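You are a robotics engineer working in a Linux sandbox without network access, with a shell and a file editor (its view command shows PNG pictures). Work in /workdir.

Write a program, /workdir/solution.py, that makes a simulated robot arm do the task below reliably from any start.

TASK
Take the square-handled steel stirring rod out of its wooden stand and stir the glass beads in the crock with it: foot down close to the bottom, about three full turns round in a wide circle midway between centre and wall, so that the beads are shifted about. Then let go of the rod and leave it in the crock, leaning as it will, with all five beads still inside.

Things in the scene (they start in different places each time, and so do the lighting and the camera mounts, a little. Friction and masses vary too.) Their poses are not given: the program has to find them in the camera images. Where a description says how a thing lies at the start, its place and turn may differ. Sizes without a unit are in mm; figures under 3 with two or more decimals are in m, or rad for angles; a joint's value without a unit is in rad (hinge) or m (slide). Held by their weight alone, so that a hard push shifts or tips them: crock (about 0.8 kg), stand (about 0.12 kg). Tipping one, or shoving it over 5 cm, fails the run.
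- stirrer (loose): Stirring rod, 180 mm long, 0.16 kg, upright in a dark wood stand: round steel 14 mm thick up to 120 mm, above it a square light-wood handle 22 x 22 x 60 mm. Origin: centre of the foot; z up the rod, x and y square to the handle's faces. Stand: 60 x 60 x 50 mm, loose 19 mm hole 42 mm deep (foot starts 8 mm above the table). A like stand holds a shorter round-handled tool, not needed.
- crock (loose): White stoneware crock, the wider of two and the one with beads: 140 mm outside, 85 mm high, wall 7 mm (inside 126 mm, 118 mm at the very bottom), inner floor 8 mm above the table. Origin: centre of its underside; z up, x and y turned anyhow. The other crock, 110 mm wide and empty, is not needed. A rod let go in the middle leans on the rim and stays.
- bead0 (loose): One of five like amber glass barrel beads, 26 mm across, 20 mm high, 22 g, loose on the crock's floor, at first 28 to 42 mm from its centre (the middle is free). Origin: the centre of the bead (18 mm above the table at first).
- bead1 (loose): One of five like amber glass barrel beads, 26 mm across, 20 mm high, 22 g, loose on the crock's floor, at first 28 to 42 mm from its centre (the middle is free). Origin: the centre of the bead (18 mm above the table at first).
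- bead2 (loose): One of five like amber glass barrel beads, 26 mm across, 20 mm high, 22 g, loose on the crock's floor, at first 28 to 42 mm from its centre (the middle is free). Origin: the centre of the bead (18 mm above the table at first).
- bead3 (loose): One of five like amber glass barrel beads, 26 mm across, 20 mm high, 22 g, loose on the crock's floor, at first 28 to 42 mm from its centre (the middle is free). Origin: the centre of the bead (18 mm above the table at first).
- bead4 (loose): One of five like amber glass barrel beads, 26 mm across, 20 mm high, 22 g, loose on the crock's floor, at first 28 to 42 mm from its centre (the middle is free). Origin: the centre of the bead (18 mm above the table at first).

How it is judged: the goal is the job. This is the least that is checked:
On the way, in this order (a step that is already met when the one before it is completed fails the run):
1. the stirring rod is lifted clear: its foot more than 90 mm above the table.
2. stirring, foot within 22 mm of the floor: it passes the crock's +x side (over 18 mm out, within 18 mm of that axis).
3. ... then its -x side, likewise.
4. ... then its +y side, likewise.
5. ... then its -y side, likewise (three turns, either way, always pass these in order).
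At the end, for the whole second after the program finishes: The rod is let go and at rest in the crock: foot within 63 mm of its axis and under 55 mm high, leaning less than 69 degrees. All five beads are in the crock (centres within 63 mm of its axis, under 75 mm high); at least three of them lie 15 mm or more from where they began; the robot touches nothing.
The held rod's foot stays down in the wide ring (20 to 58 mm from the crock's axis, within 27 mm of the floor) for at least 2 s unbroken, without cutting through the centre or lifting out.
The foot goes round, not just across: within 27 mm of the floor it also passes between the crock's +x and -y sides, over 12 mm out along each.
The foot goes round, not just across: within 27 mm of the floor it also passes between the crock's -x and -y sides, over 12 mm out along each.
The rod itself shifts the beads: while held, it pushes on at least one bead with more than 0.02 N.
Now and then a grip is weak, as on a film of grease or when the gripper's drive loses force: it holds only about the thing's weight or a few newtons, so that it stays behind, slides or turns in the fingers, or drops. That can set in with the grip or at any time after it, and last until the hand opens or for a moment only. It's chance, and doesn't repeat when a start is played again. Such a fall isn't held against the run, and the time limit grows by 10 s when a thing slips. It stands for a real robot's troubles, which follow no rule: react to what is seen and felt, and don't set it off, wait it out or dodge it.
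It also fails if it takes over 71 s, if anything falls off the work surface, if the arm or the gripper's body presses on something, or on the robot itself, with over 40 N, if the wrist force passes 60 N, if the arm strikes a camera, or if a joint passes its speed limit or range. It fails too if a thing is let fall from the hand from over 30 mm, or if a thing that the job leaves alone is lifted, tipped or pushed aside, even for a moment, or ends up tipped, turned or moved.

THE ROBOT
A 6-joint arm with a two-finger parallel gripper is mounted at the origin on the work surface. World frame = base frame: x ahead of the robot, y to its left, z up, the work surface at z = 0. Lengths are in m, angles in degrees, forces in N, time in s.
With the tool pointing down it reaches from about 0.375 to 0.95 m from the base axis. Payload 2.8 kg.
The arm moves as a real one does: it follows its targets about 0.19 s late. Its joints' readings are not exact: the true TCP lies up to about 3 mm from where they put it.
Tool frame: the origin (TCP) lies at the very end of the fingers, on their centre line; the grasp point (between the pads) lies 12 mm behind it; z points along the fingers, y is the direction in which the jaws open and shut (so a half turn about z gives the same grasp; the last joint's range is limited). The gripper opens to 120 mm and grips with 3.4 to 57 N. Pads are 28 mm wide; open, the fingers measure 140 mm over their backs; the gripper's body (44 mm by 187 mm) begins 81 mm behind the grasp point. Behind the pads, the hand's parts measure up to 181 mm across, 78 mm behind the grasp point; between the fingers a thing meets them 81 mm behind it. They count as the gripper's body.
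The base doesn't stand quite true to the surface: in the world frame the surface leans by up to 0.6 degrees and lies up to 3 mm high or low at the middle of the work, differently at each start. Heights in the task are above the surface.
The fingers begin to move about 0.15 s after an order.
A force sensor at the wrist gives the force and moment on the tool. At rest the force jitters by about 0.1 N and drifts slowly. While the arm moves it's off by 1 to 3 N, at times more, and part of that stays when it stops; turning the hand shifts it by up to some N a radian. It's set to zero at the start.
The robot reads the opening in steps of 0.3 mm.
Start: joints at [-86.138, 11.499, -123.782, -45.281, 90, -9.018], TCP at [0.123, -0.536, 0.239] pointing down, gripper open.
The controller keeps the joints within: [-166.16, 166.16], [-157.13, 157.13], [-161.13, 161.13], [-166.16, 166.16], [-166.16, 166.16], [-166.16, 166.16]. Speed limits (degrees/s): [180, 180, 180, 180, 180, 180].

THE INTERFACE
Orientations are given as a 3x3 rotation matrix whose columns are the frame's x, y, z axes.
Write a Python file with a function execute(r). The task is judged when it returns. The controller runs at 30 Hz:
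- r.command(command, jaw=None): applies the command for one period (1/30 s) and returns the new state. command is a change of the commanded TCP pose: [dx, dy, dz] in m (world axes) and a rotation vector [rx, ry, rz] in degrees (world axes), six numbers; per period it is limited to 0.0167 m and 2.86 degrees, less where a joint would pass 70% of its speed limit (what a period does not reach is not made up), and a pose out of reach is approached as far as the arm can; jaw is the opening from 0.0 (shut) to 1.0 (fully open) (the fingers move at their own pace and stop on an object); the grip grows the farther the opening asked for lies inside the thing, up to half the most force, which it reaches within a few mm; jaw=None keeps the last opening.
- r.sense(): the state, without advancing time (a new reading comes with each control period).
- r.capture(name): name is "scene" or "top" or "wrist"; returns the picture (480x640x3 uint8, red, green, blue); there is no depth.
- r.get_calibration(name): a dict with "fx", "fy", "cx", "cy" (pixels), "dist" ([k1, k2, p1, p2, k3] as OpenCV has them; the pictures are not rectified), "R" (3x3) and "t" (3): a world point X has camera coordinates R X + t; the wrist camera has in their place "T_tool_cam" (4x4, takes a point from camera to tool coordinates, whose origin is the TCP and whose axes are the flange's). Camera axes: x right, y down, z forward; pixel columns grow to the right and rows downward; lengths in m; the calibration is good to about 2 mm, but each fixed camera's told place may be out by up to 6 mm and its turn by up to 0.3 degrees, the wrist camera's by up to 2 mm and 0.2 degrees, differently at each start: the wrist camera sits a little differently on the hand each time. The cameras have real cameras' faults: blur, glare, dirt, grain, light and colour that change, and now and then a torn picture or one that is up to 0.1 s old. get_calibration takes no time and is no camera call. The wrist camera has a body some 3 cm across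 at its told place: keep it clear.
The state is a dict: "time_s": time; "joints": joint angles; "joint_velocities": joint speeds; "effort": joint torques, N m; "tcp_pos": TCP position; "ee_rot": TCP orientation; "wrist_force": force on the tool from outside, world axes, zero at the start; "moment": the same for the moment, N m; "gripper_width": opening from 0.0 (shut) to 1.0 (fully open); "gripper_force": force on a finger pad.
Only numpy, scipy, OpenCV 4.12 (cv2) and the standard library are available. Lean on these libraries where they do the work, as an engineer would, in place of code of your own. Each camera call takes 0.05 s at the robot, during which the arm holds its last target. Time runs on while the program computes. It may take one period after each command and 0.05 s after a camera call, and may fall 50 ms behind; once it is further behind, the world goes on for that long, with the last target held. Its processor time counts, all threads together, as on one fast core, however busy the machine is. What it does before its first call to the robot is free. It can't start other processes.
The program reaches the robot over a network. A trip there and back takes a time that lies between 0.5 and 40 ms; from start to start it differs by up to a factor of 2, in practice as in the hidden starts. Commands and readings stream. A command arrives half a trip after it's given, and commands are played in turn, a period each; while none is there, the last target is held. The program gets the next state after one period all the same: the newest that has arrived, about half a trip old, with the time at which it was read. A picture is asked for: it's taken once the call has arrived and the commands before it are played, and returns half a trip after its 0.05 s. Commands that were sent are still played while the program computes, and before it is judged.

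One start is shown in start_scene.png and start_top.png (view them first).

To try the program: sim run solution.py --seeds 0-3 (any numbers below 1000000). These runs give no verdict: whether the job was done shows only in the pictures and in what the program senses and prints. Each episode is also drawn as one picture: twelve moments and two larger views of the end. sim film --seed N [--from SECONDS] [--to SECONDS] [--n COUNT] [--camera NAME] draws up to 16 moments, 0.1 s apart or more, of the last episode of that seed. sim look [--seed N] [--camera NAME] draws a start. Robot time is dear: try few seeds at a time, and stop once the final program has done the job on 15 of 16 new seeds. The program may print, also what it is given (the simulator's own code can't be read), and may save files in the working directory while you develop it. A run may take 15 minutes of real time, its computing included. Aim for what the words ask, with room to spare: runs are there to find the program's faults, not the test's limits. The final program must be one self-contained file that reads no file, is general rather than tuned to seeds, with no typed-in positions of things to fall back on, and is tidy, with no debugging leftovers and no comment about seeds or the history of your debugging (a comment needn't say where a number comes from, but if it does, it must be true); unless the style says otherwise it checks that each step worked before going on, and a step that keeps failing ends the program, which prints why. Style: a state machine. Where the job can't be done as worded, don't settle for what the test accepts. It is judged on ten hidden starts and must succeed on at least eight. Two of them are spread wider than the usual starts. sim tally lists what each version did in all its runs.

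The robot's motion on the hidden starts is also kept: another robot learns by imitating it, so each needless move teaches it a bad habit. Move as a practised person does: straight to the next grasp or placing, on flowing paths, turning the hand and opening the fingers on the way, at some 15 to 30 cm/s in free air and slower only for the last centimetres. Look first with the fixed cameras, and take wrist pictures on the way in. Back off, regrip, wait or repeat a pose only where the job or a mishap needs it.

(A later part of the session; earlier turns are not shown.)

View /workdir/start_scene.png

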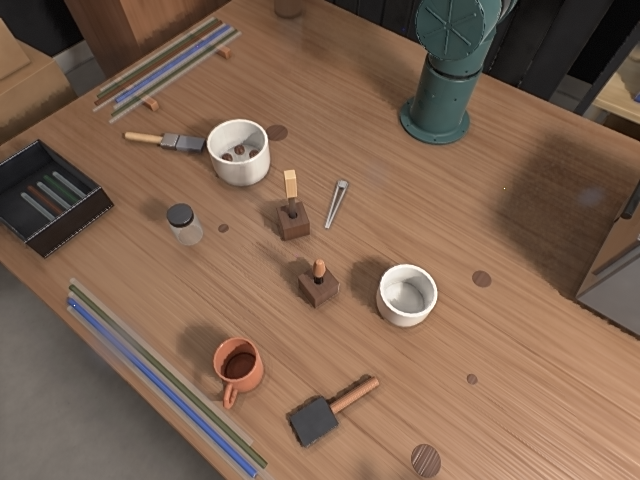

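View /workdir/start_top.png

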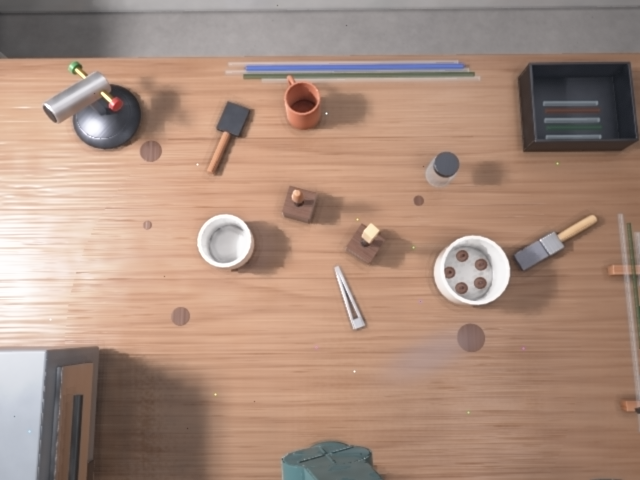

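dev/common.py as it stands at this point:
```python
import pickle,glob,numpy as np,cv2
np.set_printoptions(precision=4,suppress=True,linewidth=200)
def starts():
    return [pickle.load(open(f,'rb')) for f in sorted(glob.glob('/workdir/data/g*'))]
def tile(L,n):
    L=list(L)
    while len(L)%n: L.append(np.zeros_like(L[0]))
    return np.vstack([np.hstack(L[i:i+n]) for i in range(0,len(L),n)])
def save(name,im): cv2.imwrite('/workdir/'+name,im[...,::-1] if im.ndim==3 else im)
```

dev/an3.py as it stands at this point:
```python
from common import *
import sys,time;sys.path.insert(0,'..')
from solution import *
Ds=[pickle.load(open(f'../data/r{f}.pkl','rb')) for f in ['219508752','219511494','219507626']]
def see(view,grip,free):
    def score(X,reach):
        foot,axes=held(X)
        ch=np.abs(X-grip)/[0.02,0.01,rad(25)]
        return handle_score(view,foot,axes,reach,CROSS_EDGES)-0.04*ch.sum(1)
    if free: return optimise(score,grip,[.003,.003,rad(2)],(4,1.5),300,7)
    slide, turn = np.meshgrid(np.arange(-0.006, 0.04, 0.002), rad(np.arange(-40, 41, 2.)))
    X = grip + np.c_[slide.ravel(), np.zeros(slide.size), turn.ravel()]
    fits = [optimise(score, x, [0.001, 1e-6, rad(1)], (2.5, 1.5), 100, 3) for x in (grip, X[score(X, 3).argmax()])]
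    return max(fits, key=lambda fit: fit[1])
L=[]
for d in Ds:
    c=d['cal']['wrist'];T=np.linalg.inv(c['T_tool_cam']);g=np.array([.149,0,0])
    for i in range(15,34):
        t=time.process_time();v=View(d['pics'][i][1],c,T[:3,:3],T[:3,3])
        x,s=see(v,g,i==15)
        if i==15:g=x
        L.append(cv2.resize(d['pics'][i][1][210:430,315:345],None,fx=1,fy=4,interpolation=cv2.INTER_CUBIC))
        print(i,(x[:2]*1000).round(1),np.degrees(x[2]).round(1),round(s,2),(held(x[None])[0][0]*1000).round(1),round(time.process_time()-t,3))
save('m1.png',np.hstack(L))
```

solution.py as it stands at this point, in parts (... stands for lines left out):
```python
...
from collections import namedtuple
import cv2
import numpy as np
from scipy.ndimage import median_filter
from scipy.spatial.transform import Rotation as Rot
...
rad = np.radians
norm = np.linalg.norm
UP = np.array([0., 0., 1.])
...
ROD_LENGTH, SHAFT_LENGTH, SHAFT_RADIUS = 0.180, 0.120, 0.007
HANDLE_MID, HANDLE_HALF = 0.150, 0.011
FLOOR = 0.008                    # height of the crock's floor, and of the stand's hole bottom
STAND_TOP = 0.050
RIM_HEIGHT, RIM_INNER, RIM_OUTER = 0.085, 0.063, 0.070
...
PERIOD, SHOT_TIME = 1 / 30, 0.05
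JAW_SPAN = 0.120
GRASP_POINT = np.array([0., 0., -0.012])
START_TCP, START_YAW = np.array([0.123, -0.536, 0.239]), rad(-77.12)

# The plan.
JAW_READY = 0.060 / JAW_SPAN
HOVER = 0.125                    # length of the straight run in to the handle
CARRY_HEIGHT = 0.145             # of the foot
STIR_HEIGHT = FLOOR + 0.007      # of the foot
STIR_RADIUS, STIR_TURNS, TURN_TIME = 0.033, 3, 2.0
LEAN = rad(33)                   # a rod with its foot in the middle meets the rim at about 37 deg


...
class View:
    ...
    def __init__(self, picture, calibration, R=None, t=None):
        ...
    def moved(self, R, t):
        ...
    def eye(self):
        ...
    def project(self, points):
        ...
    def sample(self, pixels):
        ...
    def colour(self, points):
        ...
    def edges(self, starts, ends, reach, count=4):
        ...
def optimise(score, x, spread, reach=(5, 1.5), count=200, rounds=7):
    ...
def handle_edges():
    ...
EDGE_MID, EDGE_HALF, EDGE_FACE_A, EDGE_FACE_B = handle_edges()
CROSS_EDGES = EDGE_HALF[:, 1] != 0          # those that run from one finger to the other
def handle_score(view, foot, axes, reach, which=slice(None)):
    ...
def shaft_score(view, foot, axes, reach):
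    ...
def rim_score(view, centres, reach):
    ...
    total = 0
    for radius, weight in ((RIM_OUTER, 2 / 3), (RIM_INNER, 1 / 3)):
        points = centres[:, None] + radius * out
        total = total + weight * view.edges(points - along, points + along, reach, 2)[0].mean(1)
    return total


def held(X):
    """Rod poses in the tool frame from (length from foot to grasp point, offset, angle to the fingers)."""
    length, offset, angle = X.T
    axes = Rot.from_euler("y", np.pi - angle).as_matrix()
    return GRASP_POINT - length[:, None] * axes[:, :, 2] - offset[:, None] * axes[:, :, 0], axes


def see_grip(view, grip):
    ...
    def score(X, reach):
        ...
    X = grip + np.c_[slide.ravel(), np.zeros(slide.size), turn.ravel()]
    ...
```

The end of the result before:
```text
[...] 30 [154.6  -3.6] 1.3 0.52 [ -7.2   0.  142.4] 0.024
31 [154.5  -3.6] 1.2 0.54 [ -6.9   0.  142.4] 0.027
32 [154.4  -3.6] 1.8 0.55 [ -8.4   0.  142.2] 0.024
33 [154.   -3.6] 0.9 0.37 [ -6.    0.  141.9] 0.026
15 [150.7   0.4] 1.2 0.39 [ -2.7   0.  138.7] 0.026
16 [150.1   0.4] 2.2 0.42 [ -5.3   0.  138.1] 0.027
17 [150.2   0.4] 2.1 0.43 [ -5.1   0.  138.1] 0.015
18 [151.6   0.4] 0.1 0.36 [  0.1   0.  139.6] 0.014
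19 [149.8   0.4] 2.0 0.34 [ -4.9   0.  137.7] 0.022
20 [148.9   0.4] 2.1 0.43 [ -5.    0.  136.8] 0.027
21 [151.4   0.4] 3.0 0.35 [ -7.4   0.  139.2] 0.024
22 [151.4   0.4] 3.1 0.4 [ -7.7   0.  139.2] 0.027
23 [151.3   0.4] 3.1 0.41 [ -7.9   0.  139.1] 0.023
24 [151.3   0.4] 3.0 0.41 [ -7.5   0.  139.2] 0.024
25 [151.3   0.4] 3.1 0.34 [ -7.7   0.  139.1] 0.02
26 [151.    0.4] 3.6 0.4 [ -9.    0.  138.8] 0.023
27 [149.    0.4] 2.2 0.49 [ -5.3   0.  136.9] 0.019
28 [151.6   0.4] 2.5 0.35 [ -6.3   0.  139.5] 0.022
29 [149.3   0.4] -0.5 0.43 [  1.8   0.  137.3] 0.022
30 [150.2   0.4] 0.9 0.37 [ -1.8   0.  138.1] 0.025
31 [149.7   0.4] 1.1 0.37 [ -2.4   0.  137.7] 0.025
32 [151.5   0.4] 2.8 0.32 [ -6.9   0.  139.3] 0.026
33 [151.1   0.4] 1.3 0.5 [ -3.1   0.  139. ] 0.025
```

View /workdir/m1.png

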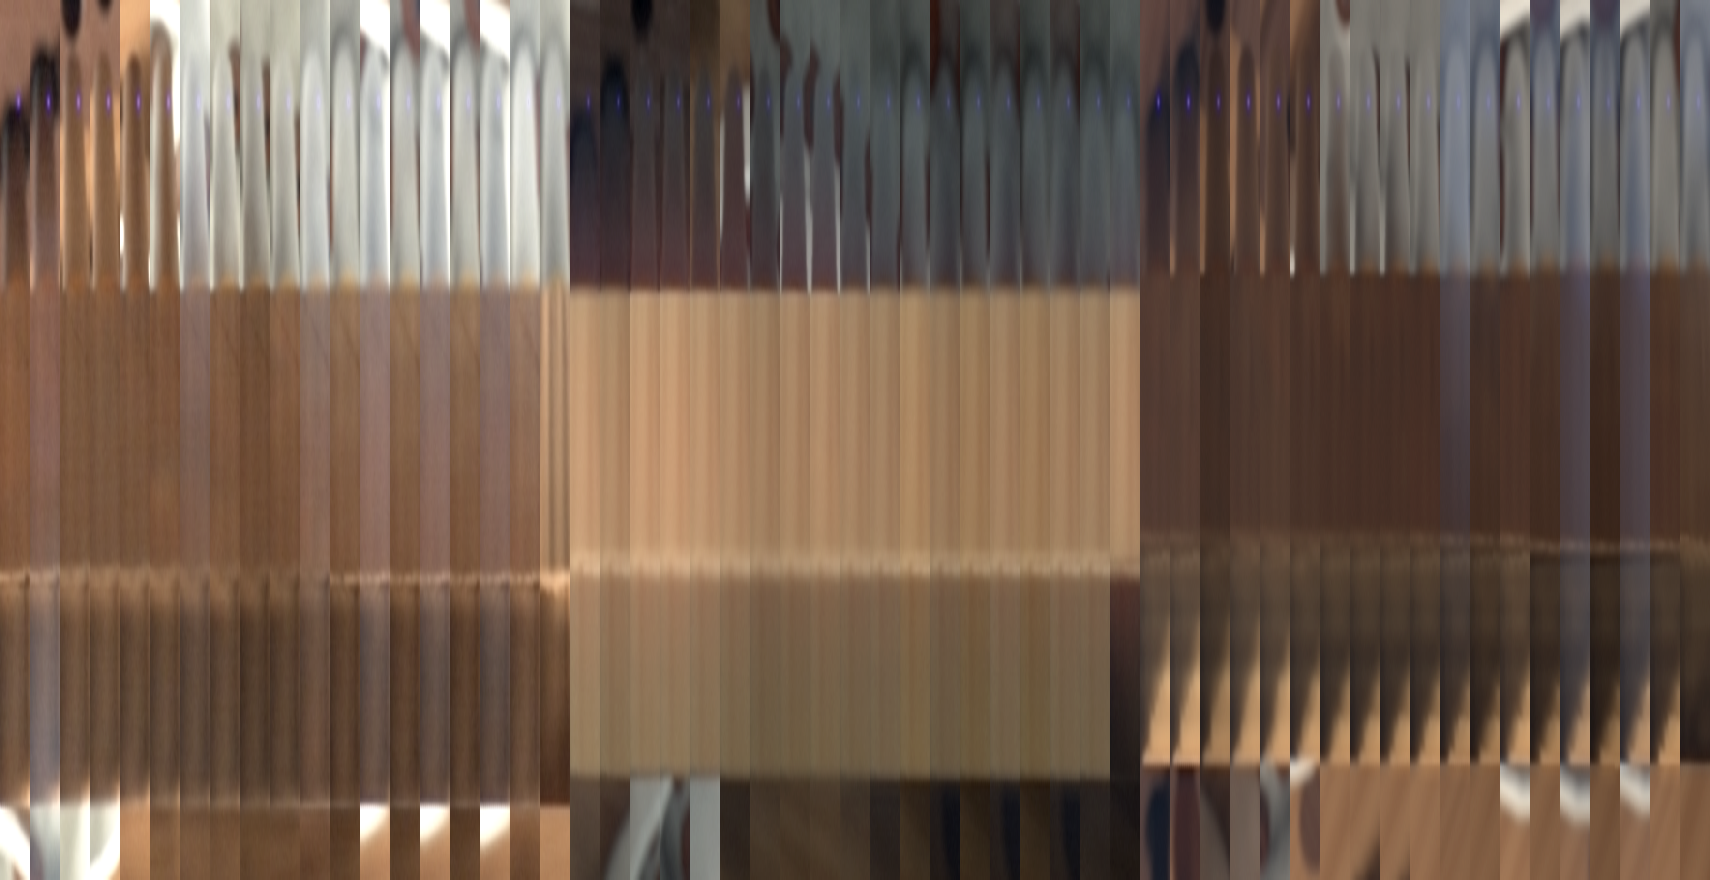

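```bash
cd /workdir; python3 - <<'E'
s=open('solution.py').read()
s=s[:s.index('def held(X):')]
s+='''# ------------------------------------------------------------------ finding things

Rod = namedtuple("Rod", "foot axes")

# How a resting rod's pose may differ from a guess: shift of the handle in x and y, height of the
# foot, turn about the vertical, more lean, lean to the side, roll about its own axis.
STANDING = np.array([0.005, 0.005, 0, 0, 0, 0, rad(12)])
LOOSE_IN_STAND = np.array([0.004, 0.004, 0, 0, rad(2), rad(2), rad(12)])
LYING = np.array([0.005, 0.005, 0, rad(4), 0, 0, 0])
LEANING = np.array([0.004, 0.004, 0.002, rad(4), rad(3), 0, rad(15)])
Support = namedtuple("Support", "place freedom misfit")

CELL = 0.004
GRID = np.stack(np.meshgrid(np.arange(0.15, 0.95, CELL), np.arange(-0.6, 0.6, CELL), indexing="ij"), -1)


def at_height(xy, z):
    xy = np.asarray(xy)
    return np.concatenate([xy, np.broadcast_to(z, xy.shape[:-1])[..., None]], -1)


def rod_axes(heading, lean, roll):
    return Rot.from_euler("ZYZ", np.stack(np.broadcast_arrays(heading, lean, roll), -1)).as_matrix()


def around(plan, radius, count):
    """The values of a plan of the table at `count` points on a circle round each cell."""
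    shifts = [[[1, 0, radius / CELL * np.cos(a)], [0, 1, radius / CELL * np.sin(a)]]
              for a in np.linspace(0, 2 * np.pi, count, endpoint=False)]
    return np.array([cv2.warpAffine(plan, np.array(m), plan.shape[1::-1], borderMode=cv2.BORDER_REPLICATE)
                     for m in shifts])


def crock_map(view):
    """High where a white ring of the wide crock's size stands at rim height."""
    blue = view.colour(at_height(GRID, RIM_HEIGHT))[..., 2].copy()
    step = np.sort(around(blue, 0.066, 16) - around(blue, 0.078, 16), 0)
    return np.clip(step[:12], -0.2, 0.5).mean(0)


def rod_map(view):
    """High where something small and light stands at handle height above a dark, not red, block."""
    high = view.colour(at_height(GRID, 0.175))
    table = cv2.resize(median_filter(high[::6, ::6], size=(7, 7, 1)), high.shape[1::-1])
    green = cv2.blur(high[..., 1], (3, 3))
    light = np.minimum(green - np.sort(around(green, 0.026, 8), 0)[5], green - table[..., 1] + 0.05)
    low = cv2.blur(view.colour(at_height(GRID, 0.040)) - table, (3, 3))
    dark = np.sort(around(-low[..., 0], 0.020, 8), 0)[2]
    red = np.maximum(around(low[..., 0] - low[..., 1], 0.020, 8).mean(0), 0)
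    return np.sqrt(np.clip(light, 0, 0.4) * np.clip(dark - 2 * red, 0, 0.5))


def agreed_peaks(maps, allowed, count):
    """Places where the cameras' maps are high together, allowing for their calibration errors."""
    disc = cv2.getStructuringElement(cv2.MORPH_ELLIPSE, (5, 5))
    maps = [m * allowed / max((m * allowed).max(), 0.1) for m in maps]
    total = sum(0.7 * cv2.dilate(m, disc) + 0.3 * m for m in maps) / len(maps)
    peaks = []
    for _ in range(count):
        cell = np.unravel_index(total.argmax(), total.shape)
        peaks.append((GRID[cell], total[cell]))
        total[norm(GRID - GRID[cell], axis=-1) < 0.04] = 0
    return peaks


def in_reach(xy):
    return np.abs(norm(xy, axis=-1) - 0.62) < 0.28


def fit_crock(view, centre, spread=0.006, rounds=6):
    """The crock's axis in one view. The rim's height is left free: it takes up a late picture's error."""
    x, score = optimise(lambda X, reach: rim_score(view, X, reach), [*centre, RIM_HEIGHT],
                        [spread, spread, 0.004], (6, 1.5), 70, rounds)
    return x[:2], score


def find_crock(views):
    """The wide crock's axis, or None, and the views shifted so that they agree about it."""
    centre, strength = agreed_peaks([crock_map(v) for v in views], in_reach(GRID), 1)[0]
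    if strength < 0.4:
        return None, views
    fits = [optimise(lambda X, reach: rim_score(v, at_height(X, RIM_HEIGHT), reach), centre,
                     [0.004, 0.004], (2, 1.2), 60, 4)[0] for v in views]
    centre = np.mean(fits, 0)
    return centre, [v.moved(np.eye(3), at_height(fit - centre, 0.)) for v, fit in zip(views, fits)]


def find_standing_rod(views, crock):
    """The rod upright in its stand, or None."""
    def score(X, reach):
        axes = rod_axes(0, 0, X[:, 2])
        apart = X[:, 3:]
        return (handle_score(views[0], at_height(X[:, :2] + apart, FLOOR), axes, reach)
                + handle_score(views[1], at_height(X[:, :2] - apart, FLOOR), axes, reach)
                ) / 2 - 0.05 * (norm(apart, axis=1) / 0.005) ** 2

    allowed = in_reach(GRID) & (norm(GRID - crock, axis=-1) > RIM_OUTER + 0.015)
    found = []
    for xy, strength in agreed_peaks([rod_map(v) for v in views], allowed, 3):
        x, fit = optimise(score, [*xy, 0, 0, 0], [0.004, 0.004, 0.6, 0.001, 0.001], (2, 1.2), 300, 6)
        found.append((fit * strength, x))
    merit, x = max(found, key=lambda f: f[0])
    return Rod(at_height(x[:2], FLOOR), rod_axes(0, 0, x[2])) if merit > 0.15 else None


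def in_stand(hole, freedom):
    def misfit(foot, axes):
        return 0.03 * (norm(foot[:, :2] - hole, axis=1) / 0.012) ** 2
    return Support("stand", freedom, misfit)


def in_crock(centre):
    def misfit(foot, axes):
        """The foot is inside, and the rod either stands upright or touches the rim."""
        axis = axes[:, :, 2]
        rise = np.maximum(axis[:, 2], 0.2)
        at_rim = foot[:, :2] + ((RIM_HEIGHT - foot[:, 2]) / rise)[:, None] * axis[:, :2]
        gap = norm(at_rim - centre, axis=1) + SHAFT_RADIUS / rise - RIM_INNER
        outside = np.maximum(norm(foot[:, :2] - centre, axis=1) - (RIM_INNER - SHAFT_RADIUS), 0)
        return 0.03 * (np.minimum(np.abs(gap) / 0.006, norm(axis[:, :2], axis=1) / 0.04) ** 2
                       + (outside / 0.004) ** 2 + (np.abs(foot[:, 2] - FLOOR - 0.004) / 0.015))
    return Support("crock", LEANING, misfit)


def on_table(freedom):
    def misfit(foot, axes):
        return 10 * np.maximum(0.005 - foot[:, 2], 0)
    return Support("table", freedom, misfit)


def varied(rod, X):
    """Poses near `rod`, for rows of changes in the order of STANDING and its like."""
    heading = np.arctan2(rod.axes[1, 2], rod.axes[0, 2])
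    ahead = np.array([np.cos(heading), np.sin(heading), 0])
    turn = Rot.from_rotvec(X[:, 3:4] * UP + X[:, 4:5] * np.cross(UP, ahead) + X[:, 5:6] * ahead)
    axes = turn.as_matrix() @ rod.axes @ Rot.from_euler("z", X[:, 6]).as_matrix()
    foot = rod.foot + X[:, :3]
    foot[:, :2] += HANDLE_MID * (rod.axes[:2, 2] - axes[:, :2, 2])
    return foot, axes


def rod_score(view, foot, axes, reach):
    """The shaft counts the more, the more it is seen from the side."""
    sight = view.eye - foot
    share = 0.35 * norm(np.cross(axes[:, :, 2], sight), axis=1) / norm(sight, axis=1)
    return (1 - share) * handle_score(view, foot, axes, reach) + share * shaft_score(view, foot, axes, reach)


def fit_rod(evidence, rod, support, reach=(5, 1.5)):
    """Refine a guess; evidence(foot, axes, reach) scores poses."""
    def score(X, pixels):
        foot, axes = varied(rod, X * support.freedom)
        return evidence(foot, axes, pixels) - support.misfit(foot, axes) - 0.002 * (X * X).sum(1)

    x, merit = optimise(score, np.zeros(7), np.ones(7), reach)
    foot, axes = varied(rod, x[None] * support.freedom)
    return Rod(foot[0], axes[0]), merit


def best_rod(evidence, foot, axes, support, reach=(5, 1.5), tries=6):
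    """Refine the most promising, mutually distinct ones of many guesses, and return the best."""
    merit = evidence(foot, axes, 1.3 * reach[0]) - support.misfit(foot, axes)
    handle = foot + HANDLE_MID * axes[:, :, 2]
    fits = []
    for _ in range(tries):
        i = merit.argmax()
        fits.append(fit_rod(evidence, Rod(foot[i], axes[i]), support, reach))
        merit[(norm(handle - handle[i], axis=1) < 0.008) & (norm(foot - foot[i], axis=1) < 0.03)] = -9
    return max(fits, key=lambda fit: fit[1])


def guesses_in_stand(hole, count=1200):
    u = np.random.default_rng(0).random((3, count))
    axes = rod_axes(2 * np.pi * u[0], rad(7.5) * np.sqrt(u[1]), 2 * np.pi * u[2])
    return np.tile(at_height(hole, FLOOR), (count, 1)), axes


def guesses_in_crock(centre, count=5000):
    u = np.random.default_rng(0).random((4, count))
    place = 0.052 * np.sqrt(u[0]) * np.exp(2j * np.pi * u[1])
    run = 0.052 * np.exp(2j * np.pi * u[2]) - place
    lean = np.arctan2(np.abs(run), RIM_HEIGHT - FLOOR - 0.004) * (np.arange(count) % 8 > 0)
    foot = at_height(centre + np.c_[place.real, place.imag], FLOOR + 0.004)
    return foot, rod_axes(np.angle(run), lean, np.pi / 2 * u[3])


def find_fallen_rod(before, after, hole, crock):
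    """Look for the rod anywhere, from what has changed in the fixed cameras' pictures."""
    changes = []
    for old, new in zip(before, after):
        change = new.moved(np.eye(3), np.zeros(3))
        change.log = new.log - old.log
        change.log -= cv2.blur(change.log, (81, 81))
        changes.append(change)

    def changed(points):
        amounts = [np.minimum(norm(c.colour(points), axis=-1), 0.35) for c in changes]
        return np.sqrt(amounts[0] * amounts[1])

    def evidence(foot, axes, reach):
        return np.mean([np.sqrt(rod_score(c, foot, axes, reach) * rod_score(v, foot, axes, reach))
                        for c, v in zip(changes, after)], 0)

    def guesses(heights, foot_heights, roll):
        rng = np.random.default_rng(0)
        cells = np.concatenate([at_height(GRID, z) for z in heights])
        weight = (changed(cells) * in_reach(cells[..., :2]) * (norm(cells[..., :2] - hole, axis=-1) > 0.012))
        weight = weight.ravel().astype(float) ** 6
        handle = cells.reshape(-1, 3)[rng.choice(weight.size, 20000, p=weight / weight.sum())]
        rise = (handle[:, 2] - rng.choice(foot_heights, len(handle))) / HANDLE_MID
        axes = rod_axes(rng.uniform(0, 2 * np.pi, len(handle)), np.arccos(np.clip(rise, -1, 1)),
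                        rng.uniform(0, roll, len(handle)))
        foot = handle - HANDLE_MID * axes[:, :, 2]
        line = foot[:, None] + np.linspace(0.005, 0.175, 12)[:, None] * axes[:, None, :, 2]
        keep = np.argsort(-changed(line).mean(1))[:2500]
        return foot[keep], axes[keep]

    options = [(on_table(LYING), guesses([HANDLE_HALF], [SHAFT_RADIUS], 0), 0.),
               (in_crock(crock), guesses_in_crock(crock), 0.),
               (on_table(LEANING), guesses(np.arange(0.012, 0.16, 0.016), [0.007, 0.007, 0.03, 0.06],
                                           np.pi / 2), 0.04)]
    found = []
    for support, (foot, axes), handicap in options:
        rod, merit = best_rod(evidence, foot, axes, support, (2, 1.2), 5)
        found.append((merit - handicap, rod, support))
    merit, rod, support = max(found, key=lambda f: f[0])
    return (rod, support) if merit > 0.2 else (None, None)


def held(grips):
    """Rod poses in the tool frame from rows of (foot to grasp point, offset, angle to the fingers)."""
    length, offset, angle = np.atleast_2d(grips).T
    axes = Rot.from_euler("y", np.pi - angle).as_matrix()
    return GRASP_POINT - length[:, None] * axes[:, :, 2] - offset[:, None] * axes[:, :, 0], axes


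class GripWatch:
    """Measures how the handle has slid and turned in the fingers since the first view (tool frame)."""

    def __init__(self, view, grip):
        self.first = grip
        self.first = optimise(self.scorer(view), grip, [0.003, 0.003, rad(2)], (4, 1.5), 250, 6)[0]

    def scorer(self, view):
        def score(X, reach):
            change = np.abs(X - self.first) / [0.02, 0.01, rad(25)]
            return handle_score(view, *held(X), reach, CROSS_EDGES) - 0.04 * change.sum(1)
        return score

    def change(self, view):
        score = self.scorer(view)
        slide, turn = np.meshgrid(np.arange(-0.006, 0.04, 0.002), rad(np.arange(-40, 41, 2)))
        X = self.first + np.c_[slide.ravel(), np.zeros(slide.size), turn.ravel()]
        fits = [optimise(score, x, [0.001, 1e-6, rad(1)], (2.5, 1.5), 80, 3)
                for x in (self.first, X[score(X, 3).argmax()])]
        return max(fits, key=lambda fit: fit[1])[0] - self.first


class BeadWatch:
    """Notes where the beads lay at first, and which of those places are later seen empty."""
    TOP = FLOOR + 0.018
    STEPS = np.arange(-0.056, 0.057, 0.002)
    PLAN = np.stack(np.meshgrid(STEPS, STEPS, indexing="ij"), -1)

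    def __init__(self, view, crock, foot):
        amber, seen = self.amber(view, crock, foot)
        amber = amber * seen * (np.abs(norm(self.PLAN, axis=-1) - 0.035) < 0.010)
        self.level = 0.4 * amber.max()
        self.places = []
        while len(self.places) < 5 and amber.max() > self.level:
            self.places.append(self.PLAN[np.unravel_index(amber.argmax(), amber.shape)])
            amber[norm(self.PLAN - self.places[-1], axis=-1) < 0.026] = 0
        self.emptied = set()

    def amber(self, view, crock, foot):
        """A plan of how amber the floor looks, and of where neither wall nor rod hides it."""
        points = at_height(self.PLAN + crock, self.TOP)
        colour = view.colour(points)
        ray = points - view.eye
        at_rim = points + ray * ((RIM_HEIGHT - self.TOP) / ray[..., 2:])
        seen = (norm(at_rim[..., :2] - crock, axis=-1) < RIM_INNER) & (norm(self.PLAN, axis=-1) < 0.054)
        pixels = view.project(points) - view.project(foot[None])
        seen &= (pixels[..., 1] < -8) | (np.abs(pixels[..., 0]) > 14 + 0.45 * np.maximum(pixels[..., 1], 0))
        amber = colour[..., 0] - colour[..., 1]
        amber = (amber - np.percentile(amber[seen], 30) if seen.any() else amber) * seen
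        share = cv2.blur(seen.astype(np.float32), (7, 7))
        return cv2.blur(amber, (7, 7)) / np.maximum(share, 0.1), share > 0.7

    def update(self, view, crock, foot):
        amber, seen = self.amber(view, crock, foot)
        for i, place in enumerate(self.places):
            near = norm(self.PLAN - place, axis=-1) < 0.005
            if seen[near].all() and amber[near].max() < 0.6 * self.level:
                self.emptied.add(i)


# ------------------------------------------------------------------ the arm

Pose = namedtuple("Pose", "p R")


class Blocked(Exception):
    """The hand or the rod has run into something."""


class Dropped(Exception):
    """The fingers have shut on nothing."""


class GiveUp(Exception):
    """The job can't go on."""


def ease(u):
    u = np.clip(u, 0, 1)
    return u * u * (3 - 2 * u)


def rotation(vector):
    return Rot.from_rotvec(vector).as_matrix()


def turn_between(R_from, R_to):
    return Rot.from_matrix(R_to @ R_from.T).as_rotvec()


def swing(a, b):
    """The shortest rotation vector that takes direction a to direction b."""
    axis = np.cross(a, b)
    return axis * np.arctan2(norm(axis), a @ b) / (norm(axis) + 1e-12)


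def hand_axes(tilt_x, tilt_y, yaw):
    return rotation([tilt_x, tilt_y, 0]) @ rotation(yaw * UP) @ np.diag([1., -1., -1.])


def hand_angles(pose):
    """Inverse of hand_axes. The yaw is counted so that blending two never winds up the last joint."""
    tilt = swing(-UP, pose.R[:, 2])
    x = rotation(-tilt) @ pose.R[:, 0]
    bearing = np.arctan2(pose.p[1], pose.p[0])
    return np.array([*tilt[:2], bearing + np.angle((x[0] + 1j * x[1]) * np.exp(-1j * bearing))])


def joints(pose):
    """Joint angles (elbow up) and the fourth joint's height, or None out of reach.

    The link lengths were fitted to the robot's own joint and TCP readings.
    """
    shoulder, upper, fore, wrist, side, tool = 0.330, 0.419, 0.369, 0.200, 0.0862, 0.240
    centre = pose.p - tool * pose.R[:, 2]
    out = np.sqrt(max(centre[0] ** 2 + centre[1] ** 2 - side ** 2, 1e-6))
    q1 = np.arctan2(centre[1], centre[0]) - np.arctan2(side, out)
    M = rotation(-q1 * UP) @ pose.R @ np.array([[0, 0, 1], [-1, 0, 0], [0, -1, 0]])
    pitch, q5, q6 = np.arctan2(M[2, 1], -M[0, 1]), np.arccos(np.clip(M[1, 1], -1, 1)), -np.arctan2(M[1, 2], M[1, 0])
    pitch = (np.pi / 2 - pitch) % (2 * np.pi) * -1 + np.pi / 2 if False else pitch
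    x, z = out - wrist * np.sin(pitch), centre[2] - wrist * np.cos(pitch) - shoulder
    bend = (x * x + z * z - upper ** 2 - fore ** 2) / (2 * upper * fore)
    if abs(bend) >= 1:
        return None
    q3 = -np.arccos(bend)
    q2 = np.arctan2(x, z) + np.arctan2(fore * np.sin(q3), upper + fore * bend)
    return np.array([q1, q2, q3, pitch - q2 + q3, q5, q6]), z + shoulder


def strain(pose):
    """0 for a comfortable pose of the arm, about 1 near a limit, and large beyond."""
    solution = joints(pose)
    if solution is None:
        return 100.
    q, height = np.degrees(solution[0]), solution[1]
    excess = [(-q[2] - 146) / 10, (q[2] + 50) / 25, (abs(q[3]) - 130) / 25, (abs(q[4] - 90) - 50) / 20,
              (abs(q[5]) - 100) / 45, (0.22 - height) / 0.06]
    return float(np.sum(np.maximum(excess, 0) ** 3))


class Route:
    """A timed path through corners that are rounded off, with a straight start and a straight run in."""
    CRUISE, CLOSE, ACCEL, BRAKE, SPIN = 0.27, 0.13, 0.8, 0.4, rad(60)

    def __init__(self, start, corners, goal, slow_first=0., slow_last=0., rounding=0.055):
        knots = [start.p]
        for point in [*corners, goal.p]:
            if norm(point - knots[-1]) > 1e-4:
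                knots.append(point)
        u = np.linspace(0, 1, 30)[:, None]
        points = [knots[0][None]]
        for i in range(1, len(knots) - 1):
            legs = knots[i - 1] - knots[i], knots[i + 1] - knots[i]
            gentle = legs[0] @ legs[1] < -0.7 * norm(legs[0]) * norm(legs[1])
            a, b = (knots[i] + leg * min(0.5, (1. if gentle else rounding) / norm(leg)) for leg in legs)
            points.append((1 - u) ** 2 * a + 2 * u * (1 - u) * knots[i] + u * u * b)
        points = np.vstack([*points, goal.p + 1e-6])
        s = np.r_[0, np.cumsum(norm(np.diff(points, axis=0), axis=1) + 1e-9)]
        self.length = s[-1]
        self.s = np.linspace(0, self.length, max(20, int(self.length / 0.002)))
        self.points = np.column_stack([np.interp(self.s, s, c) for c in points.T])

        self.angles = hand_angles(start), hand_angles(goal)
        self.turning = min(slow_first, 0.3 * self.length), self.length - min(slow_last, 0.4 * self.length)
        turn, ds = norm(self.angles[1] - self.angles[0]), self.s[1]
        bend = norm(np.gradient(np.gradient(self.points, ds, axis=0), ds, axis=0), axis=1)
        spin = turn * np.gradient(self.turned(self.s), ds)
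        speed = np.minimum(np.sqrt(self.ACCEL / (bend + 1e-6)), self.SPIN / (spin + 1e-6))
        close = (self.s < slow_first) | (self.s > self.length - slow_last)
        speed = np.minimum(speed, np.where(close, self.CLOSE, self.CRUISE))
        speed[[0, -1]] = 0
        for i in range(1, len(speed)):
            speed[i] = min(speed[i], np.sqrt(speed[i - 1] ** 2 + 2 * self.ACCEL * ds))
        for i in range(len(speed) - 2, -1, -1):
            speed[i] = min(speed[i], np.sqrt(speed[i + 1] ** 2 + 2 * self.BRAKE * ds))
        self.times = np.r_[0, np.cumsum(2 * ds / (speed[1:] + speed[:-1]))]
        self.duration = self.times[-1]

    def turned(self, s):
        return ease((s - self.turning[0]) / (self.turning[1] - self.turning[0]))

    def time_at(self, s):
        """When the path has gone s; negative values count back from its end."""
        return np.interp(s if s >= 0 else self.length + s, self.s, self.times)

    def __call__(self, t):
        s = np.interp(t, self.times, self.s)
        angles = self.angles[0] + self.turned(s) * (self.angles[1] - self.angles[0])
        return Pose(np.array([np.interp(s, self.s, c) for c in self.points.T]), hand_axes(*angles))


def clear_of_base(a, b):
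    """A corner that bends the way from a to b outward, if it would pass too near the base."""
    line = np.linspace(a, b, 21)
    nearest = line[norm(line[:, :2], axis=1).argmin()]
    radius = norm(nearest[:2])
    if radius > min(0.43, norm(a[:2]) - 0.01, norm(b[:2]) - 0.01):
        return []
    return [at_height(nearest[:2] * (0.43 + 0.6 * (0.43 - radius)) / radius, nearest[2])]


class Arm:
    """Plays paths one period at a time, takes wrist pictures on the way, and feels for trouble."""
    FORCE_LIMIT = 14.

    def __init__(self, robot):
        self.robot = robot
        self.camera = robot.get_calibration("wrist")
        self.state = robot.sense()
        self.target = Pose(START_TCP.copy(), hand_axes(0, 0, START_YAW))
        self.jaw, self.holding, self.weak_time = 1., False, 0.
        self.follow(lambda t: self.target)

    @property
    def pose(self):
        return Pose(np.array(self.state["tcp_pos"]), np.array(self.state["ee_rot"]))

    @property
    def opening(self):
        return self.state["gripper_width"] * JAW_SPAN

    def send(self, pose):
        move, turn = pose.p - self.target.p, turn_between(self.target.R, pose.R)
        share = min(1, 0.0165 / (norm(move) + 1e-9), rad(2.8) / (norm(turn) + 1e-9))
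        self.target = Pose(self.target.p + share * move, rotation(share * turn) @ self.target.R)
        self.state = self.robot.command([*(share * move), *np.degrees(share * turn)], self.jaw)
        if self.holding:
            self.weak_time = self.weak_time + PERIOD if self.state["gripper_force"] < 14 else 0.
            if self.opening < 2 * HANDLE_HALF - 0.004:
                raise Dropped

    def follow(self, path):
        self.path, self.clock, self.owed = path, 0., 0.
        self.offset, self.wanted = np.zeros(6), np.zeros(6)

    def aim(self, planned, corrected):
        """Bend the running path, so that where it would have been at `planned` it is at `corrected`."""
        self.wanted = np.r_[corrected.p - planned.p, turn_between(planned.R, corrected.R)]

    def step(self, dt, until=np.inf):
        self.clock = min(self.clock + dt, until)
        self.offset += np.clip(0.25 * (self.wanted - self.offset), -1, 1)
        pose = self.path(self.clock)
        self.send(Pose(pose.p + self.offset[:3], rotation(self.offset[3:]) @ pose.R))
        force = np.array(self.state["wrist_force"])
        if norm(force) > self.FORCE_LIMIT:
            self.give_way(force)
            raise Blocked

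    def run(self, until):
        """Play the path up to a time on it. The pause of a picture is made up for, half before, half after."""
        while self.clock < until:
            self.step(PERIOD + self.owed)
            self.owed = 0.

    def finish(self, duration):
        self.run(duration)
        while norm(self.wanted - self.offset) > 0.001:
            self.step(PERIOD)

    def go(self, route):
        self.follow(route)
        self.finish(route.duration)

    def give_way(self, force):
        relieved = Pose(self.pose.p + 0.002 * force / norm(force), self.pose.R)
        for _ in range(8):
            self.send(relieved)

    def wait(self, seconds, until=lambda: False):
        for _ in range(round(seconds / PERIOD)):
            if until():
                break
            self.send(self.target)

    def settle(self):
        """Let the arm come to rest, and take over its pose if commands were cut short on the way."""
        self.wait(1., lambda: np.abs(self.state["joint_velocities"]).max() < 2)
        if norm(self.pose.p - self.target.p) > 0.008:
            self.target = self.pose

    def look(self):
        """A wrist picture as a view in the tool frame, as one in the world frame, and the hand's pose."""
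        before = self.pose
        since = self.state["time_s"]
        picture = self.robot.capture("wrist")
        self.state = self.robot.sense()
        share = np.clip(1 - SHOT_TIME / max(self.state["time_s"] - since, 1e-3), 0, 1)
        pose = Pose(before.p + share * (self.pose.p - before.p),
                    rotation(share * turn_between(before.R, self.pose.R)) @ before.R)
        T = np.linalg.inv(self.camera["T_tool_cam"])
        view = View(picture, self.camera, T[:3, :3], T[:3, 3])
        return view, view.moved(pose.R.T, -pose.R.T @ pose.p), pose

    def look_at(self, time):
        """Play the path up to `time` and take a picture in passing."""
        self.run(time - PERIOD - SHOT_TIME / 2)
        self.step(PERIOD + SHOT_TIME / 2)
        self.owed = SHOT_TIME / 2
        return self.look()


# ------------------------------------------------------------------ hand and rod

FINGER_POINTS = np.array([[x, y, z] for x in (-0.014, 0.014) for y in (-0.04, -0.012, 0.012, 0.04)
                          for z in (0, -0.02, -0.05)])
BODY_POINTS = np.array([[x, y, -0.09] for x in (-0.022, 0.022) for y in (-0.094, 0, 0.094)]
                       + [[0.097, 0, -0.147]])


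def hand_for(rod, grip):
    """The hand's pose that puts a rod, held as `grip`, at a given pose."""
    foot, axes = (a[0] for a in held(grip))
    R = rod.axes @ axes.T
    return Pose(rod.foot - R @ foot, R)


def rod_in(pose, grip):
    foot, axes = (a[0] for a in held(grip))
    return Rod(pose.p + pose.R @ foot, pose.R @ axes)


def upright(rod, foot, turn=0.):
    return Rod(foot, rotation(turn * UP) @ rotation(swing(rod.axes[:, 2], UP)) @ rod.axes)


def leaned(rod, angle):
    """Tilted about its foot, between the pads' planes."""
    return Rod(rod.foot, rotation(angle * rod.axes[:, 1]) @ rod.axes)


def rolled(rod, quarters):
    return Rod(rod.foot, rod.axes @ rotation(quarters * np.pi / 2 * UP))


def outwardness(pose):
    """How far the hand's back is tipped away from the base, where the arm has the most room."""
    return -pose.R[:2, 2] @ pose.p[:2] / norm(pose.p[:2])


def choose_grasp(rod, crock, last_joint):
    """The handle's face (in quarter turns) and the grip that are free and easiest, or None."""
    best, least = None, 20.
    standing = rod.axes[2, 2] > np.cos(rad(9))
    for quarters in range(4):
        for angle in [0.] if standing else rad(np.arange(-105, 106, 15)):
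            for length, back in ((0, 0), (0.012, 0), (0, 0.008), (0.012, 0.008), (0.02, 0.012)):
                grip = np.array([HANDLE_MID + length + back * np.cos(angle), back * np.sin(angle), angle])
                pose = hand_for(rolled(rod, quarters), grip)
                fingers, body = pose.p + FINGER_POINTS @ pose.R.T, pose.p + BODY_POINTS @ pose.R.T
                on_crock = (norm(fingers[:, :2] - crock, axis=1) < RIM_OUTER + 0.004) & (
                    fingers[:, 2] < RIM_HEIGHT + 0.004)
                if fingers[:, 2].min() < 0.005 or on_crock.any() or body[:, 2].min() < RIM_HEIGHT + 0.005:
                    continue
                load = strain(pose) + strain(Pose(pose.p - 0.1 * pose.R[:, 2], pose.R))
                if load < least:
                    cost = (load + abs(angle) + 40 * (length + back) + (1 + pose.R[2, 2]) * (2 - outwardness(pose))
                            + 0.3 * abs(joints(pose)[0][5] - last_joint))
                    if cost < least:
                        best, least = (quarters, grip), cost
                break
    return best


def choose_lean(rod, grip):
    """The way to lean an upright rod that suits the arm best, and its cost."""
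    poses = {angle: hand_for(leaned(rod, angle), grip) for angle in (LEAN, -LEAN)}
    costs = {angle: strain(pose) + (1 + pose.R[2, 2]) - 1.1 * outwardness(pose) for angle, pose in poses.items()}
    angle = min(costs, key=costs.get)
    return angle, costs[angle]


# ------------------------------------------------------------------ the job

class Job:
    """Each state is a method that does one step, checks it, and returns the next state's name."""
    MAX_VISITS = {"survey": 3, "search": 3}
    SEEN = 0.25                  # least edge score of a thing that counts as seen

    def __init__(self, robot):
        self.robot, self.arm = robot, Arm(robot)
        self.first_views = self.crock = self.hole = None
        self.rod = self.support = None            # the rod at rest
        self.grip = self.watch = None             # the rod in the hand
        self.trusted = False                      # the grip is fit to stir with
        self.beads = None
        self.turns_done, self.stirred = 0., False

    def run(self):
        state, visits = "survey", {}
        while state != "done":
            visits[state] = visits.get(state, 0) + 1
            if visits[state] > self.MAX_VISITS.get(state, 7):
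                raise GiveUp(f"step '{state}' keeps failing")
            self.say(state)
            try:
                state = getattr(self, state)()
            except Dropped:
                self.say("the rod has left the fingers")
                state = "let_go"
            except Blocked:
                self.say("ran into something")
                state = "unblock"

    def say(self, text):
        print(f"{self.arm.state['time_s']:5.1f} s  {text}")

    def fixed_views(self):
        return [View(self.robot.capture(name), self.robot.get_calibration(name)) for name in ("top", "scene")]

    def held_rod(self):
        return rod_in(self.arm.target, self.grip)

    def place_under(self, foot):
        if norm(foot[:2] - self.crock) < RIM_INNER:
            return "crock"
        return "stand" if norm(foot[:2] - self.hole) < 0.015 else "table"

    def has_slipped(self, view):
        """Checks the grip in a tool-frame view; a second picture must confirm a change."""
        def moved(change):
            return abs(change[0]) > 0.005 or abs(change[2]) > rad(4.5)

        if not moved(self.watch.change(view) - self.slip):
            return False
        change = self.watch.change(self.arm.look()[0])
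        if not moved(change - self.slip):
            return False
        self.say(f"the rod has slid {1000 * change[0]:.0f} mm and turned {np.degrees(change[2]):.0f} deg")
        self.grip, self.slip, self.trusted = self.grip + change - self.slip, change, False
        return True

    # The states.

    def survey(self):
        """Find the crock and the rod with the fixed cameras."""
        self.crock, self.first_views = find_crock(self.fixed_views())
        self.rod = None if self.crock is None else find_standing_rod(self.first_views, self.crock)
        if self.rod is None:
            self.say("can't make out the crock and the rod")
            return "survey"
        self.hole = self.rod.foot[:2]
        self.support = in_stand(self.hole, STANDING)
        return "reach"

    def reach(self):
        """Bring the open fingers round the handle, correcting the aim with wrist pictures on the way in."""
        arm = self.arm
        choice = choose_grasp(self.rod, self.crock, rad(arm.state["joints"][5]))
        if choice is None:
            raise GiveUp("the rod lies where the hand can't take it")
        self.rod, self.grip = rolled(self.rod, choice[0]), choice[1]
        start, goal = arm.target, hand_for(self.rod, self.grip)
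        if norm(start.p - goal.p) < 0.14 and norm(turn_between(start.R, goal.R)) < rad(35):
            corners = [goal.p - 0.07 * goal.R[:, 2]]
        else:
            hover = goal.p - HOVER * goal.R[:, 2]
            corners = [at_height(start.p[:2], 0.25)] if start.p[2] < 0.22 else []
            corners += [*clear_of_base((corners or [start.p])[-1], hover), hover]
        route = Route(start, corners, goal, slow_last=0.09)
        arm.jaw = JAW_READY
        arm.follow(route)
        fits = []
        for left in (0.085, 0.055):
            view = arm.look_at(route.time_at(-left))[1]
            rod, merit = fit_rod(lambda *pose: rod_score(view, *pose), self.rod, self.support)
            if merit > self.SEEN:
                fits.append(rod)
                axes = Rot.from_matrix([fit.axes for fit in fits]).mean().as_matrix()
                self.rod = Rod(np.mean([fit.foot for fit in fits], 0), axes)
                arm.aim(goal, hand_for(self.rod, self.grip))
        if not fits:
            self.say("the handle isn't where it was expected")
            return "search"
        if self.support.freedom is STANDING:
            self.hole = self.rod.foot[:2]
        arm.finish(route.duration)
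        return "close"

    def close(self):
        """Shut the fingers, and check by their opening and force that they hold the handle."""
        arm = self.arm
        arm.jaw = 0.
        arm.wait(1.2, lambda: arm.opening < 0.012 or arm.opening < 0.035 and arm.state["gripper_force"] > 14)
        arm.wait(2 * PERIOD)
        if not 0.018 < arm.opening < 0.034:
            self.say("the fingers missed the handle")
            return "let_go"
        if arm.state["gripper_force"] < 14:
            self.say("the grip is weak")
            arm.jaw = JAW_READY
            arm.wait(1., lambda: arm.opening > 0.05)
            return "close"
        arm.holding, self.trusted, self.slip = True, abs(self.grip[2]) < rad(35), np.zeros(3)
        self.watch = GripWatch(arm.look()[0], self.grip)
        return "raise_upright" if self.support.place == "crock" else "lift"

    def plan_carry(self):
        """Start the path up, over and down into the middle of the crock."""
        arm, rod = self.arm, self.held_rod()
        options = []
        for turn in rad(np.arange(-180, 180, 15)):
            goal = upright(rod, at_height(self.crock, STIR_HEIGHT), turn)
            angle, cost = choose_lean(goal, self.grip)
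            if abs(self.grip[2]) > rad(35):
                goal = leaned(goal, 0.9 * angle)
            options.append((cost + strain(hand_for(goal, self.grip)) + 0.45 * abs(turn), goal))
        self.landing = min(options, key=lambda option: option[0])[1]
        goal = hand_for(self.landing, self.grip)
        above = goal.p + (CARRY_HEIGHT - STIR_HEIGHT) * UP
        out = rod.axes[:, 2] if self.support.place == "stand" else UP
        clear = arm.target.p + out * max(CARRY_HEIGHT + self.grip[0] + GRASP_POINT[2] - arm.target.p[2], 0)
        self.route = Route(arm.target, [clear, *clear_of_base(clear, above), above], goal,
                           slow_first=0.045, slow_last=0.09)
        arm.follow(self.route)

    def lift(self):
        """Draw the rod out, and check that it comes along while its foot is still in the hole."""
        self.plan_carry()
        slipped = self.has_slipped(self.arm.look_at(self.route.time_at(0.04))[0])
        return "put_back" if (slipped or self.arm.weak_time) and self.support.place == "stand" else "carry"

    def put_back(self):
        """Lower a badly held rod to the bottom of its hole."""
        rod = self.held_rod()
        goal = Rod(rod.foot - max(rod.foot[2] - FLOOR - 0.003, 0) * rod.axes[:, 2], rod.axes)
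        self.arm.go(Route(self.arm.target, [], hand_for(goal, self.grip), slow_last=0.1))
        return "let_go"

    def carry(self):
        """Go on to the crock and down into it, centring on its rim as the wrist camera sees it."""
        arm, route = self.arm, self.route
        planned, centres = route(route.duration), []
        for left in (0.085, 0.055):
            in_hand, view, pose = arm.look_at(route.time_at(-left))
            centre, merit = fit_crock(view, self.crock)
            if merit > 0.35:
                centres.append(centre)
                self.crock = np.mean(centres, 0)
                self.beads = self.beads or BeadWatch(view, centre, rod_in(pose, self.grip).foot)
            self.has_slipped(in_hand)
            arm.aim(planned, hand_for(Rod(at_height(self.crock, STIR_HEIGHT), self.landing.axes), self.grip))
        if not centres:
            self.say("the crock isn't where it was expected")
            return "unblock"
        arm.finish(route.duration)
        return "stir" if self.trusted and not self.stirred else "set_down"

    def pivot(self, goal):
        """Move the held rod to a pose nearby, turning it about its foot."""
        start, grip = self.held_rod(), self.grip
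        turn = turn_between(start.axes, goal.axes)
        duration = 0.25 + max(norm(turn) / rad(42), norm(goal.foot - start.foot) / 0.08)

        def path(t):
            u = ease(t / duration)
            return hand_for(Rod(start.foot + u * (goal.foot - start.foot), rotation(u * turn) @ start.axes), grip)

        self.arm.follow(path)
        self.arm.finish(duration)

    def raise_upright(self):
        """Stand a rod that was taken up in the crock upright in the middle."""
        if not self.trusted:
            return "set_down"
        self.pivot(upright(self.held_rod(), at_height(self.crock, STIR_HEIGHT)))
        return "set_down" if self.has_slipped(self.arm.look()[0]) else "stir"

    def stir(self):
        """Spiral out, go round clockwise, spiral in; watch the grip, the crock and the beads meanwhile."""
        arm, grip, ramp = self.arm, self.grip, 0.3
        rod, first = self.held_rod(), self.turns_done
        last = max(STIR_TURNS, first + 1.5)

        def path(t):
            turns = first - ramp + t / TURN_TIME
            radius = STIR_RADIUS + 0.005 * ease((turns - STIR_TURNS) / ramp) * (last > STIR_TURNS)
            radius *= ease((turns - first) / ramp + 1) * ease((last - turns) / ramp + 1)
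            spoke = np.array([np.cos(2 * np.pi * turns), -np.sin(2 * np.pi * turns), 0])
            return hand_for(Rod(rod.foot + radius * spoke, rod.axes), grip)

        arm.follow(path)
        middle, centres, turns = path(0), [self.crock] * 2, first
        while turns < last - 0.05:
            turns = min(turns + 0.37, last - 0.04)
            in_hand, view, pose = arm.look_at((turns - first + ramp) * TURN_TIME)
            if self.has_slipped(in_hand) or arm.weak_time > 0.3:
                return "set_down"
            self.turns_done = turns - 0.1
            centre, merit = fit_crock(view, self.crock, 0.004, 4)
            if merit > 0.35:
                centres.append(centre)
                self.crock = np.median(centres[-3:], 0)
                self.beads.update(view, centre, rod_in(pose, grip).foot)
                # A bead that wedges shifts the crock a little; following that would only push it further.
                drift = at_height(self.crock - rod.foot[:2], 0.)
                arm.aim(middle, Pose(middle.p + drift * max(0, 1 - 0.006 / (norm(drift) + 1e-9)), middle.R))
            if turns > last - 0.05 and len(self.beads.emptied) < 3 and last < STIR_TURNS + 1:
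                self.say("too few beads seen to shift: one more, wider turn")
                last += 1
        arm.run((last - first + 2 * ramp) * TURN_TIME)
        self.say(f"{len(self.beads.emptied)} of {len(self.beads.places)} beads were seen to leave their places")
        self.stirred = True
        return "set_down"

    def set_down(self):
        """With the foot in the middle, lean the rod until it almost lies on the rim."""
        rod = upright(self.held_rod(), at_height(self.crock, STIR_HEIGHT))
        self.pivot(leaned(rod, choose_lean(rod, self.grip)[0]))
        return "let_go"

    def unblock(self):
        """After a bump: let go of a rod that stands in the crock or the stand, else come in afresh."""
        arm = self.arm
        if not arm.holding:
            low = arm.target.p[2] < 0.015 and norm(arm.target.p - hand_for(self.rod, self.grip).p) < 0.012
            return "close" if low else "let_go"
        foot = self.held_rod().foot
        if foot[2] < FLOOR + 0.025 and self.place_under(foot) != "table":
            return "let_go"
        arm.send(Pose(arm.target.p + 0.003 * UP, arm.target.R))
        arm.go(Route(arm.target, [], Pose(arm.target.p + max(CARRY_HEIGHT - foot[2], 0.02) * UP, arm.target.R)))
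        arm.settle()
        in_hand, view, _ = arm.look()
        self.has_slipped(in_hand)
        centre, merit = fit_crock(view, self.crock, 0.015, 9)
        if merit > 0.35:
            self.crock = centre
        self.plan_carry()
        return "carry"

    def let_go(self):
        """Open, and draw the fingers back off the handle."""
        arm = self.arm
        self.rod = rod_in(arm.pose, self.grip) if arm.holding else self.rod
        arm.holding, arm.jaw = False, JAW_READY
        if self.place_under(self.rod.foot) == "table":
            return "search"
        arm.wait(0.8, lambda: arm.opening > 0.04)
        back = np.clip(0.235 - arm.target.p[2], 0, 0.085)
        arm.go(Route(arm.target, [], Pose(arm.target.p - back * arm.target.R[:, 2], arm.target.R)))
        return "inspect"

    def inspect(self):
        """See with the wrist camera how the rod has come to rest in the crock or the stand."""
        self.arm.settle()
        view = self.arm.look()[1]
        if self.place_under(self.rod.foot) == "crock":
            centre, merit = fit_crock(view, self.crock)
            self.crock = centre if merit > 0.35 else self.crock
            support, guesses = in_crock(self.crock), guesses_in_crock(self.crock)
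        else:
            support, guesses = in_stand(self.hole, LOOSE_IN_STAND), guesses_in_stand(self.hole)
        rod, merit = best_rod(lambda *pose: rod_score(view, *pose), *guesses, support)
        if merit < self.SEEN:
            return "search"
        return self.found(rod, support)

    def found(self, rod, support):
        self.rod, self.support = rod, support
        self.say(f"the rod rests in or on the {support.place}, leaning {np.degrees(np.arccos(rod.axes[2, 2])):.0f} deg")
        return "done" if self.stirred and support.place == "crock" else "reach"

    def search(self):
        """Take the arm out of the fixed cameras' sight and look for the rod everywhere."""
        arm, home = self.arm, Pose(START_TCP, hand_axes(0, 0, START_YAW))
        clear = arm.target.p - max(0.26 - arm.target.p[2], 0) * arm.target.R[:, 2]
        arm.go(Route(arm.target, [clear, *clear_of_base(clear, home.p)], home, slow_first=0.03))
        arm.settle()
        views = [new.moved(np.eye(3), new.R.T @ (old.t - new.t))
                 for old, new in zip(self.first_views, self.fixed_views())]
        rod = find_standing_rod(views, self.crock)
        if rod is not None and norm(rod.foot[:2] - self.hole) < 0.03:
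            return self.found(rod, in_stand(self.hole, LOOSE_IN_STAND))
        rod, support = find_fallen_rod(self.first_views, views, self.hole, self.crock)
        if rod is None:
            self.say("can't see the rod anywhere")
            return "search"
        return self.found(rod, support)


def execute(r):
    job = Job(r)
    try:
        job.run()
        job.say("done: the beads are stirred and the rod rests in the crock")
    except GiveUp as reason:
        job.say(f"stopped: {reason}")
'''
s=s.replace("HOVER = 0.125                    # length of the straight run in to the handle","HOVER = 0.150                    # the way in turns toward the handle this far from it")
s=s.replace("    pitch = (np.pi / 2 - pitch) % (2 * np.pi) * -1 + np.pi / 2 if False else pitch\n","")
s=s.replace("np.clip(0.25 * (self.wanted - self.offset), -1, 1)","0.25 * (self.wanted - self.offset)")
open('solution.py','w').write(s)
E
cd dev; cat > an4.py <<'E'
from common import *
import sys,time;sys.path.insert(0,'..')
from solution import *
Ds=[pickle.load(open(f'../data/r{f}.pkl','rb')) for f in ['219508752','219511494','219507626']]
for d in Ds:
  for l in d['log'][::150]:
    s=l[2];print((np.degrees(joints(Pose(s['tcp_pos'],s['ee_rot']))[0])-s['joints']).round(1))
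for d in starts():
    t=time.process_time()
    c,V=find_crock([View(d['img'][n][0],d['cal'][n]) for n in('top','scene')]);r=find_standing_rod(V,c)
    t1=time.process_time();g=choose_grasp(r,c,-.15)
    print(c,r.foot,np.degrees(np.arctan2(r.axes[1,0],r.axes[0,0]))%90,g,round(t1-t,2),round(time.process_time()-t1,3))
E
OMP_NUM_THREADS=1 python3 an4.py
```

```text
[ 0. -0.  0.  0.  0.  0.]
[ 0.  0.  0.  0. -0.  0.]
[ 0. -0.  0.  0. -0.  0.]
[ 0. -0.  0.  0.  0.  0.]
[ 0.  -0.   0.   0.1 -0.   0. ]
[ 0. -0.  0.  0.  0.  0.]
[ 0.  0.  0.  0. -0.  0.]
[ 0. -0.  0.  0.  0.  0.]
[ 0. -0.  0.  0.  0.  0.]
[ 0. -0.  0.  0. -0.  0.]
[ 0. -0.  0.  0.  0.  0.]
[ 0.  0.  0.  0. -0.  0.]
[ 0. -0.  0.  0. -0.  0.]
[ 0. -0.  0.  0.  0.  0.]
[ 0. -0.  0.  0. -0.  0.]
[0.4603 0.2477] [0.6159 0.1969 0.008 ] 81.61767589363484 (2, array([0.15, 0.  , 0.  ])) 0.37 0.002
[ 0.4127 -0.3384] [0.7025 0.1463 0.008 ] 16.15259652426831 (2, array([0.15, 0.  , 0.  ])) 0.32 0.001
[0.4778 0.2348] [ 0.669  -0.0147  0.008 ] 10.980879988724126 (2, array([0.15, 0.  , 0.  ])) 0.24 0.002
[ 0.4158 -0.2055] [ 0.6403 -0.0907  0.008 ] 19.614069374617596 (2, array([0.15, 0.  , 0.  ])) 0.25 0.002
[0.4976 0.1294] [ 0.6916 -0.0605  0.008 ] 25.135200843603844 (2, array([0.15, 0.  , 0.  ])) 0.26 0.001
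[ 0.5439 -0.1245] [0.5578 0.139  0.008 ] 13.988108945035917 (2, array([0.15, 0.  , 0.  ])) 0.25 0.001
[0.4269 0.2903] [ 0.6548 -0.155   0.008 ] 64.23094106212153 (2, array([0.15, 0.  , 0.  ])) 0.25 0.002
[0.4242 0.1836] [0.6453 0.1224 0.008 ] 9.333122387076475 (2, array([0.15, 0.  , 0.  ])) 0.24 0.001
[ 0.4932 -0.2986] [0.6582 0.0325 0.008 ] 37.76898814361383 (3, array([0.15, 0.  , 0.  ])) 0.22 0.002
[ 0.505  -0.1332] [ 0.6686 -0.0179  0.008 ] 88.72270068720138 (2, array([0.15, 0.  , 0.  ])) 0.22 0.001
[0.548  0.2207] [ 0.5747 -0.098   0.008 ] 85.35706181288138 (2, array([0.15, 0.  , 0.  ])) 0.23 0.001
[0.3636 0.2869] [0.5346 0.0111 0.008 ] 1.5545427279044992 (2, array([0.15, 0.  , 0.  ])) 0.23 0.001
[ 0.3773 -0.2493] [0.5298 0.1367 0.008 ] 25.26584962137934 (2, array([0.15, 0.  , 0.  ])) 0.22 0.001
[ 0.3938 -0.3142] [0.6354 0.0547 0.008 ] 24.066758734338546 (2, array([0.15, 0.  , 0.  ])) 0.23 0.001
[ 0.5929 -0.1775] [ 0.6874 -0.0159  0.008 ] 65.74473614309042 (2, array([0.15, 0.  , 0.  ])) 0.23 0.001
[0.4841 0.2543] [ 0.6024 -0.0831  0.008 ] 66.92212331456375 (2, array([0.15, 0.  , 0.  ])) 0.22 0.001
```

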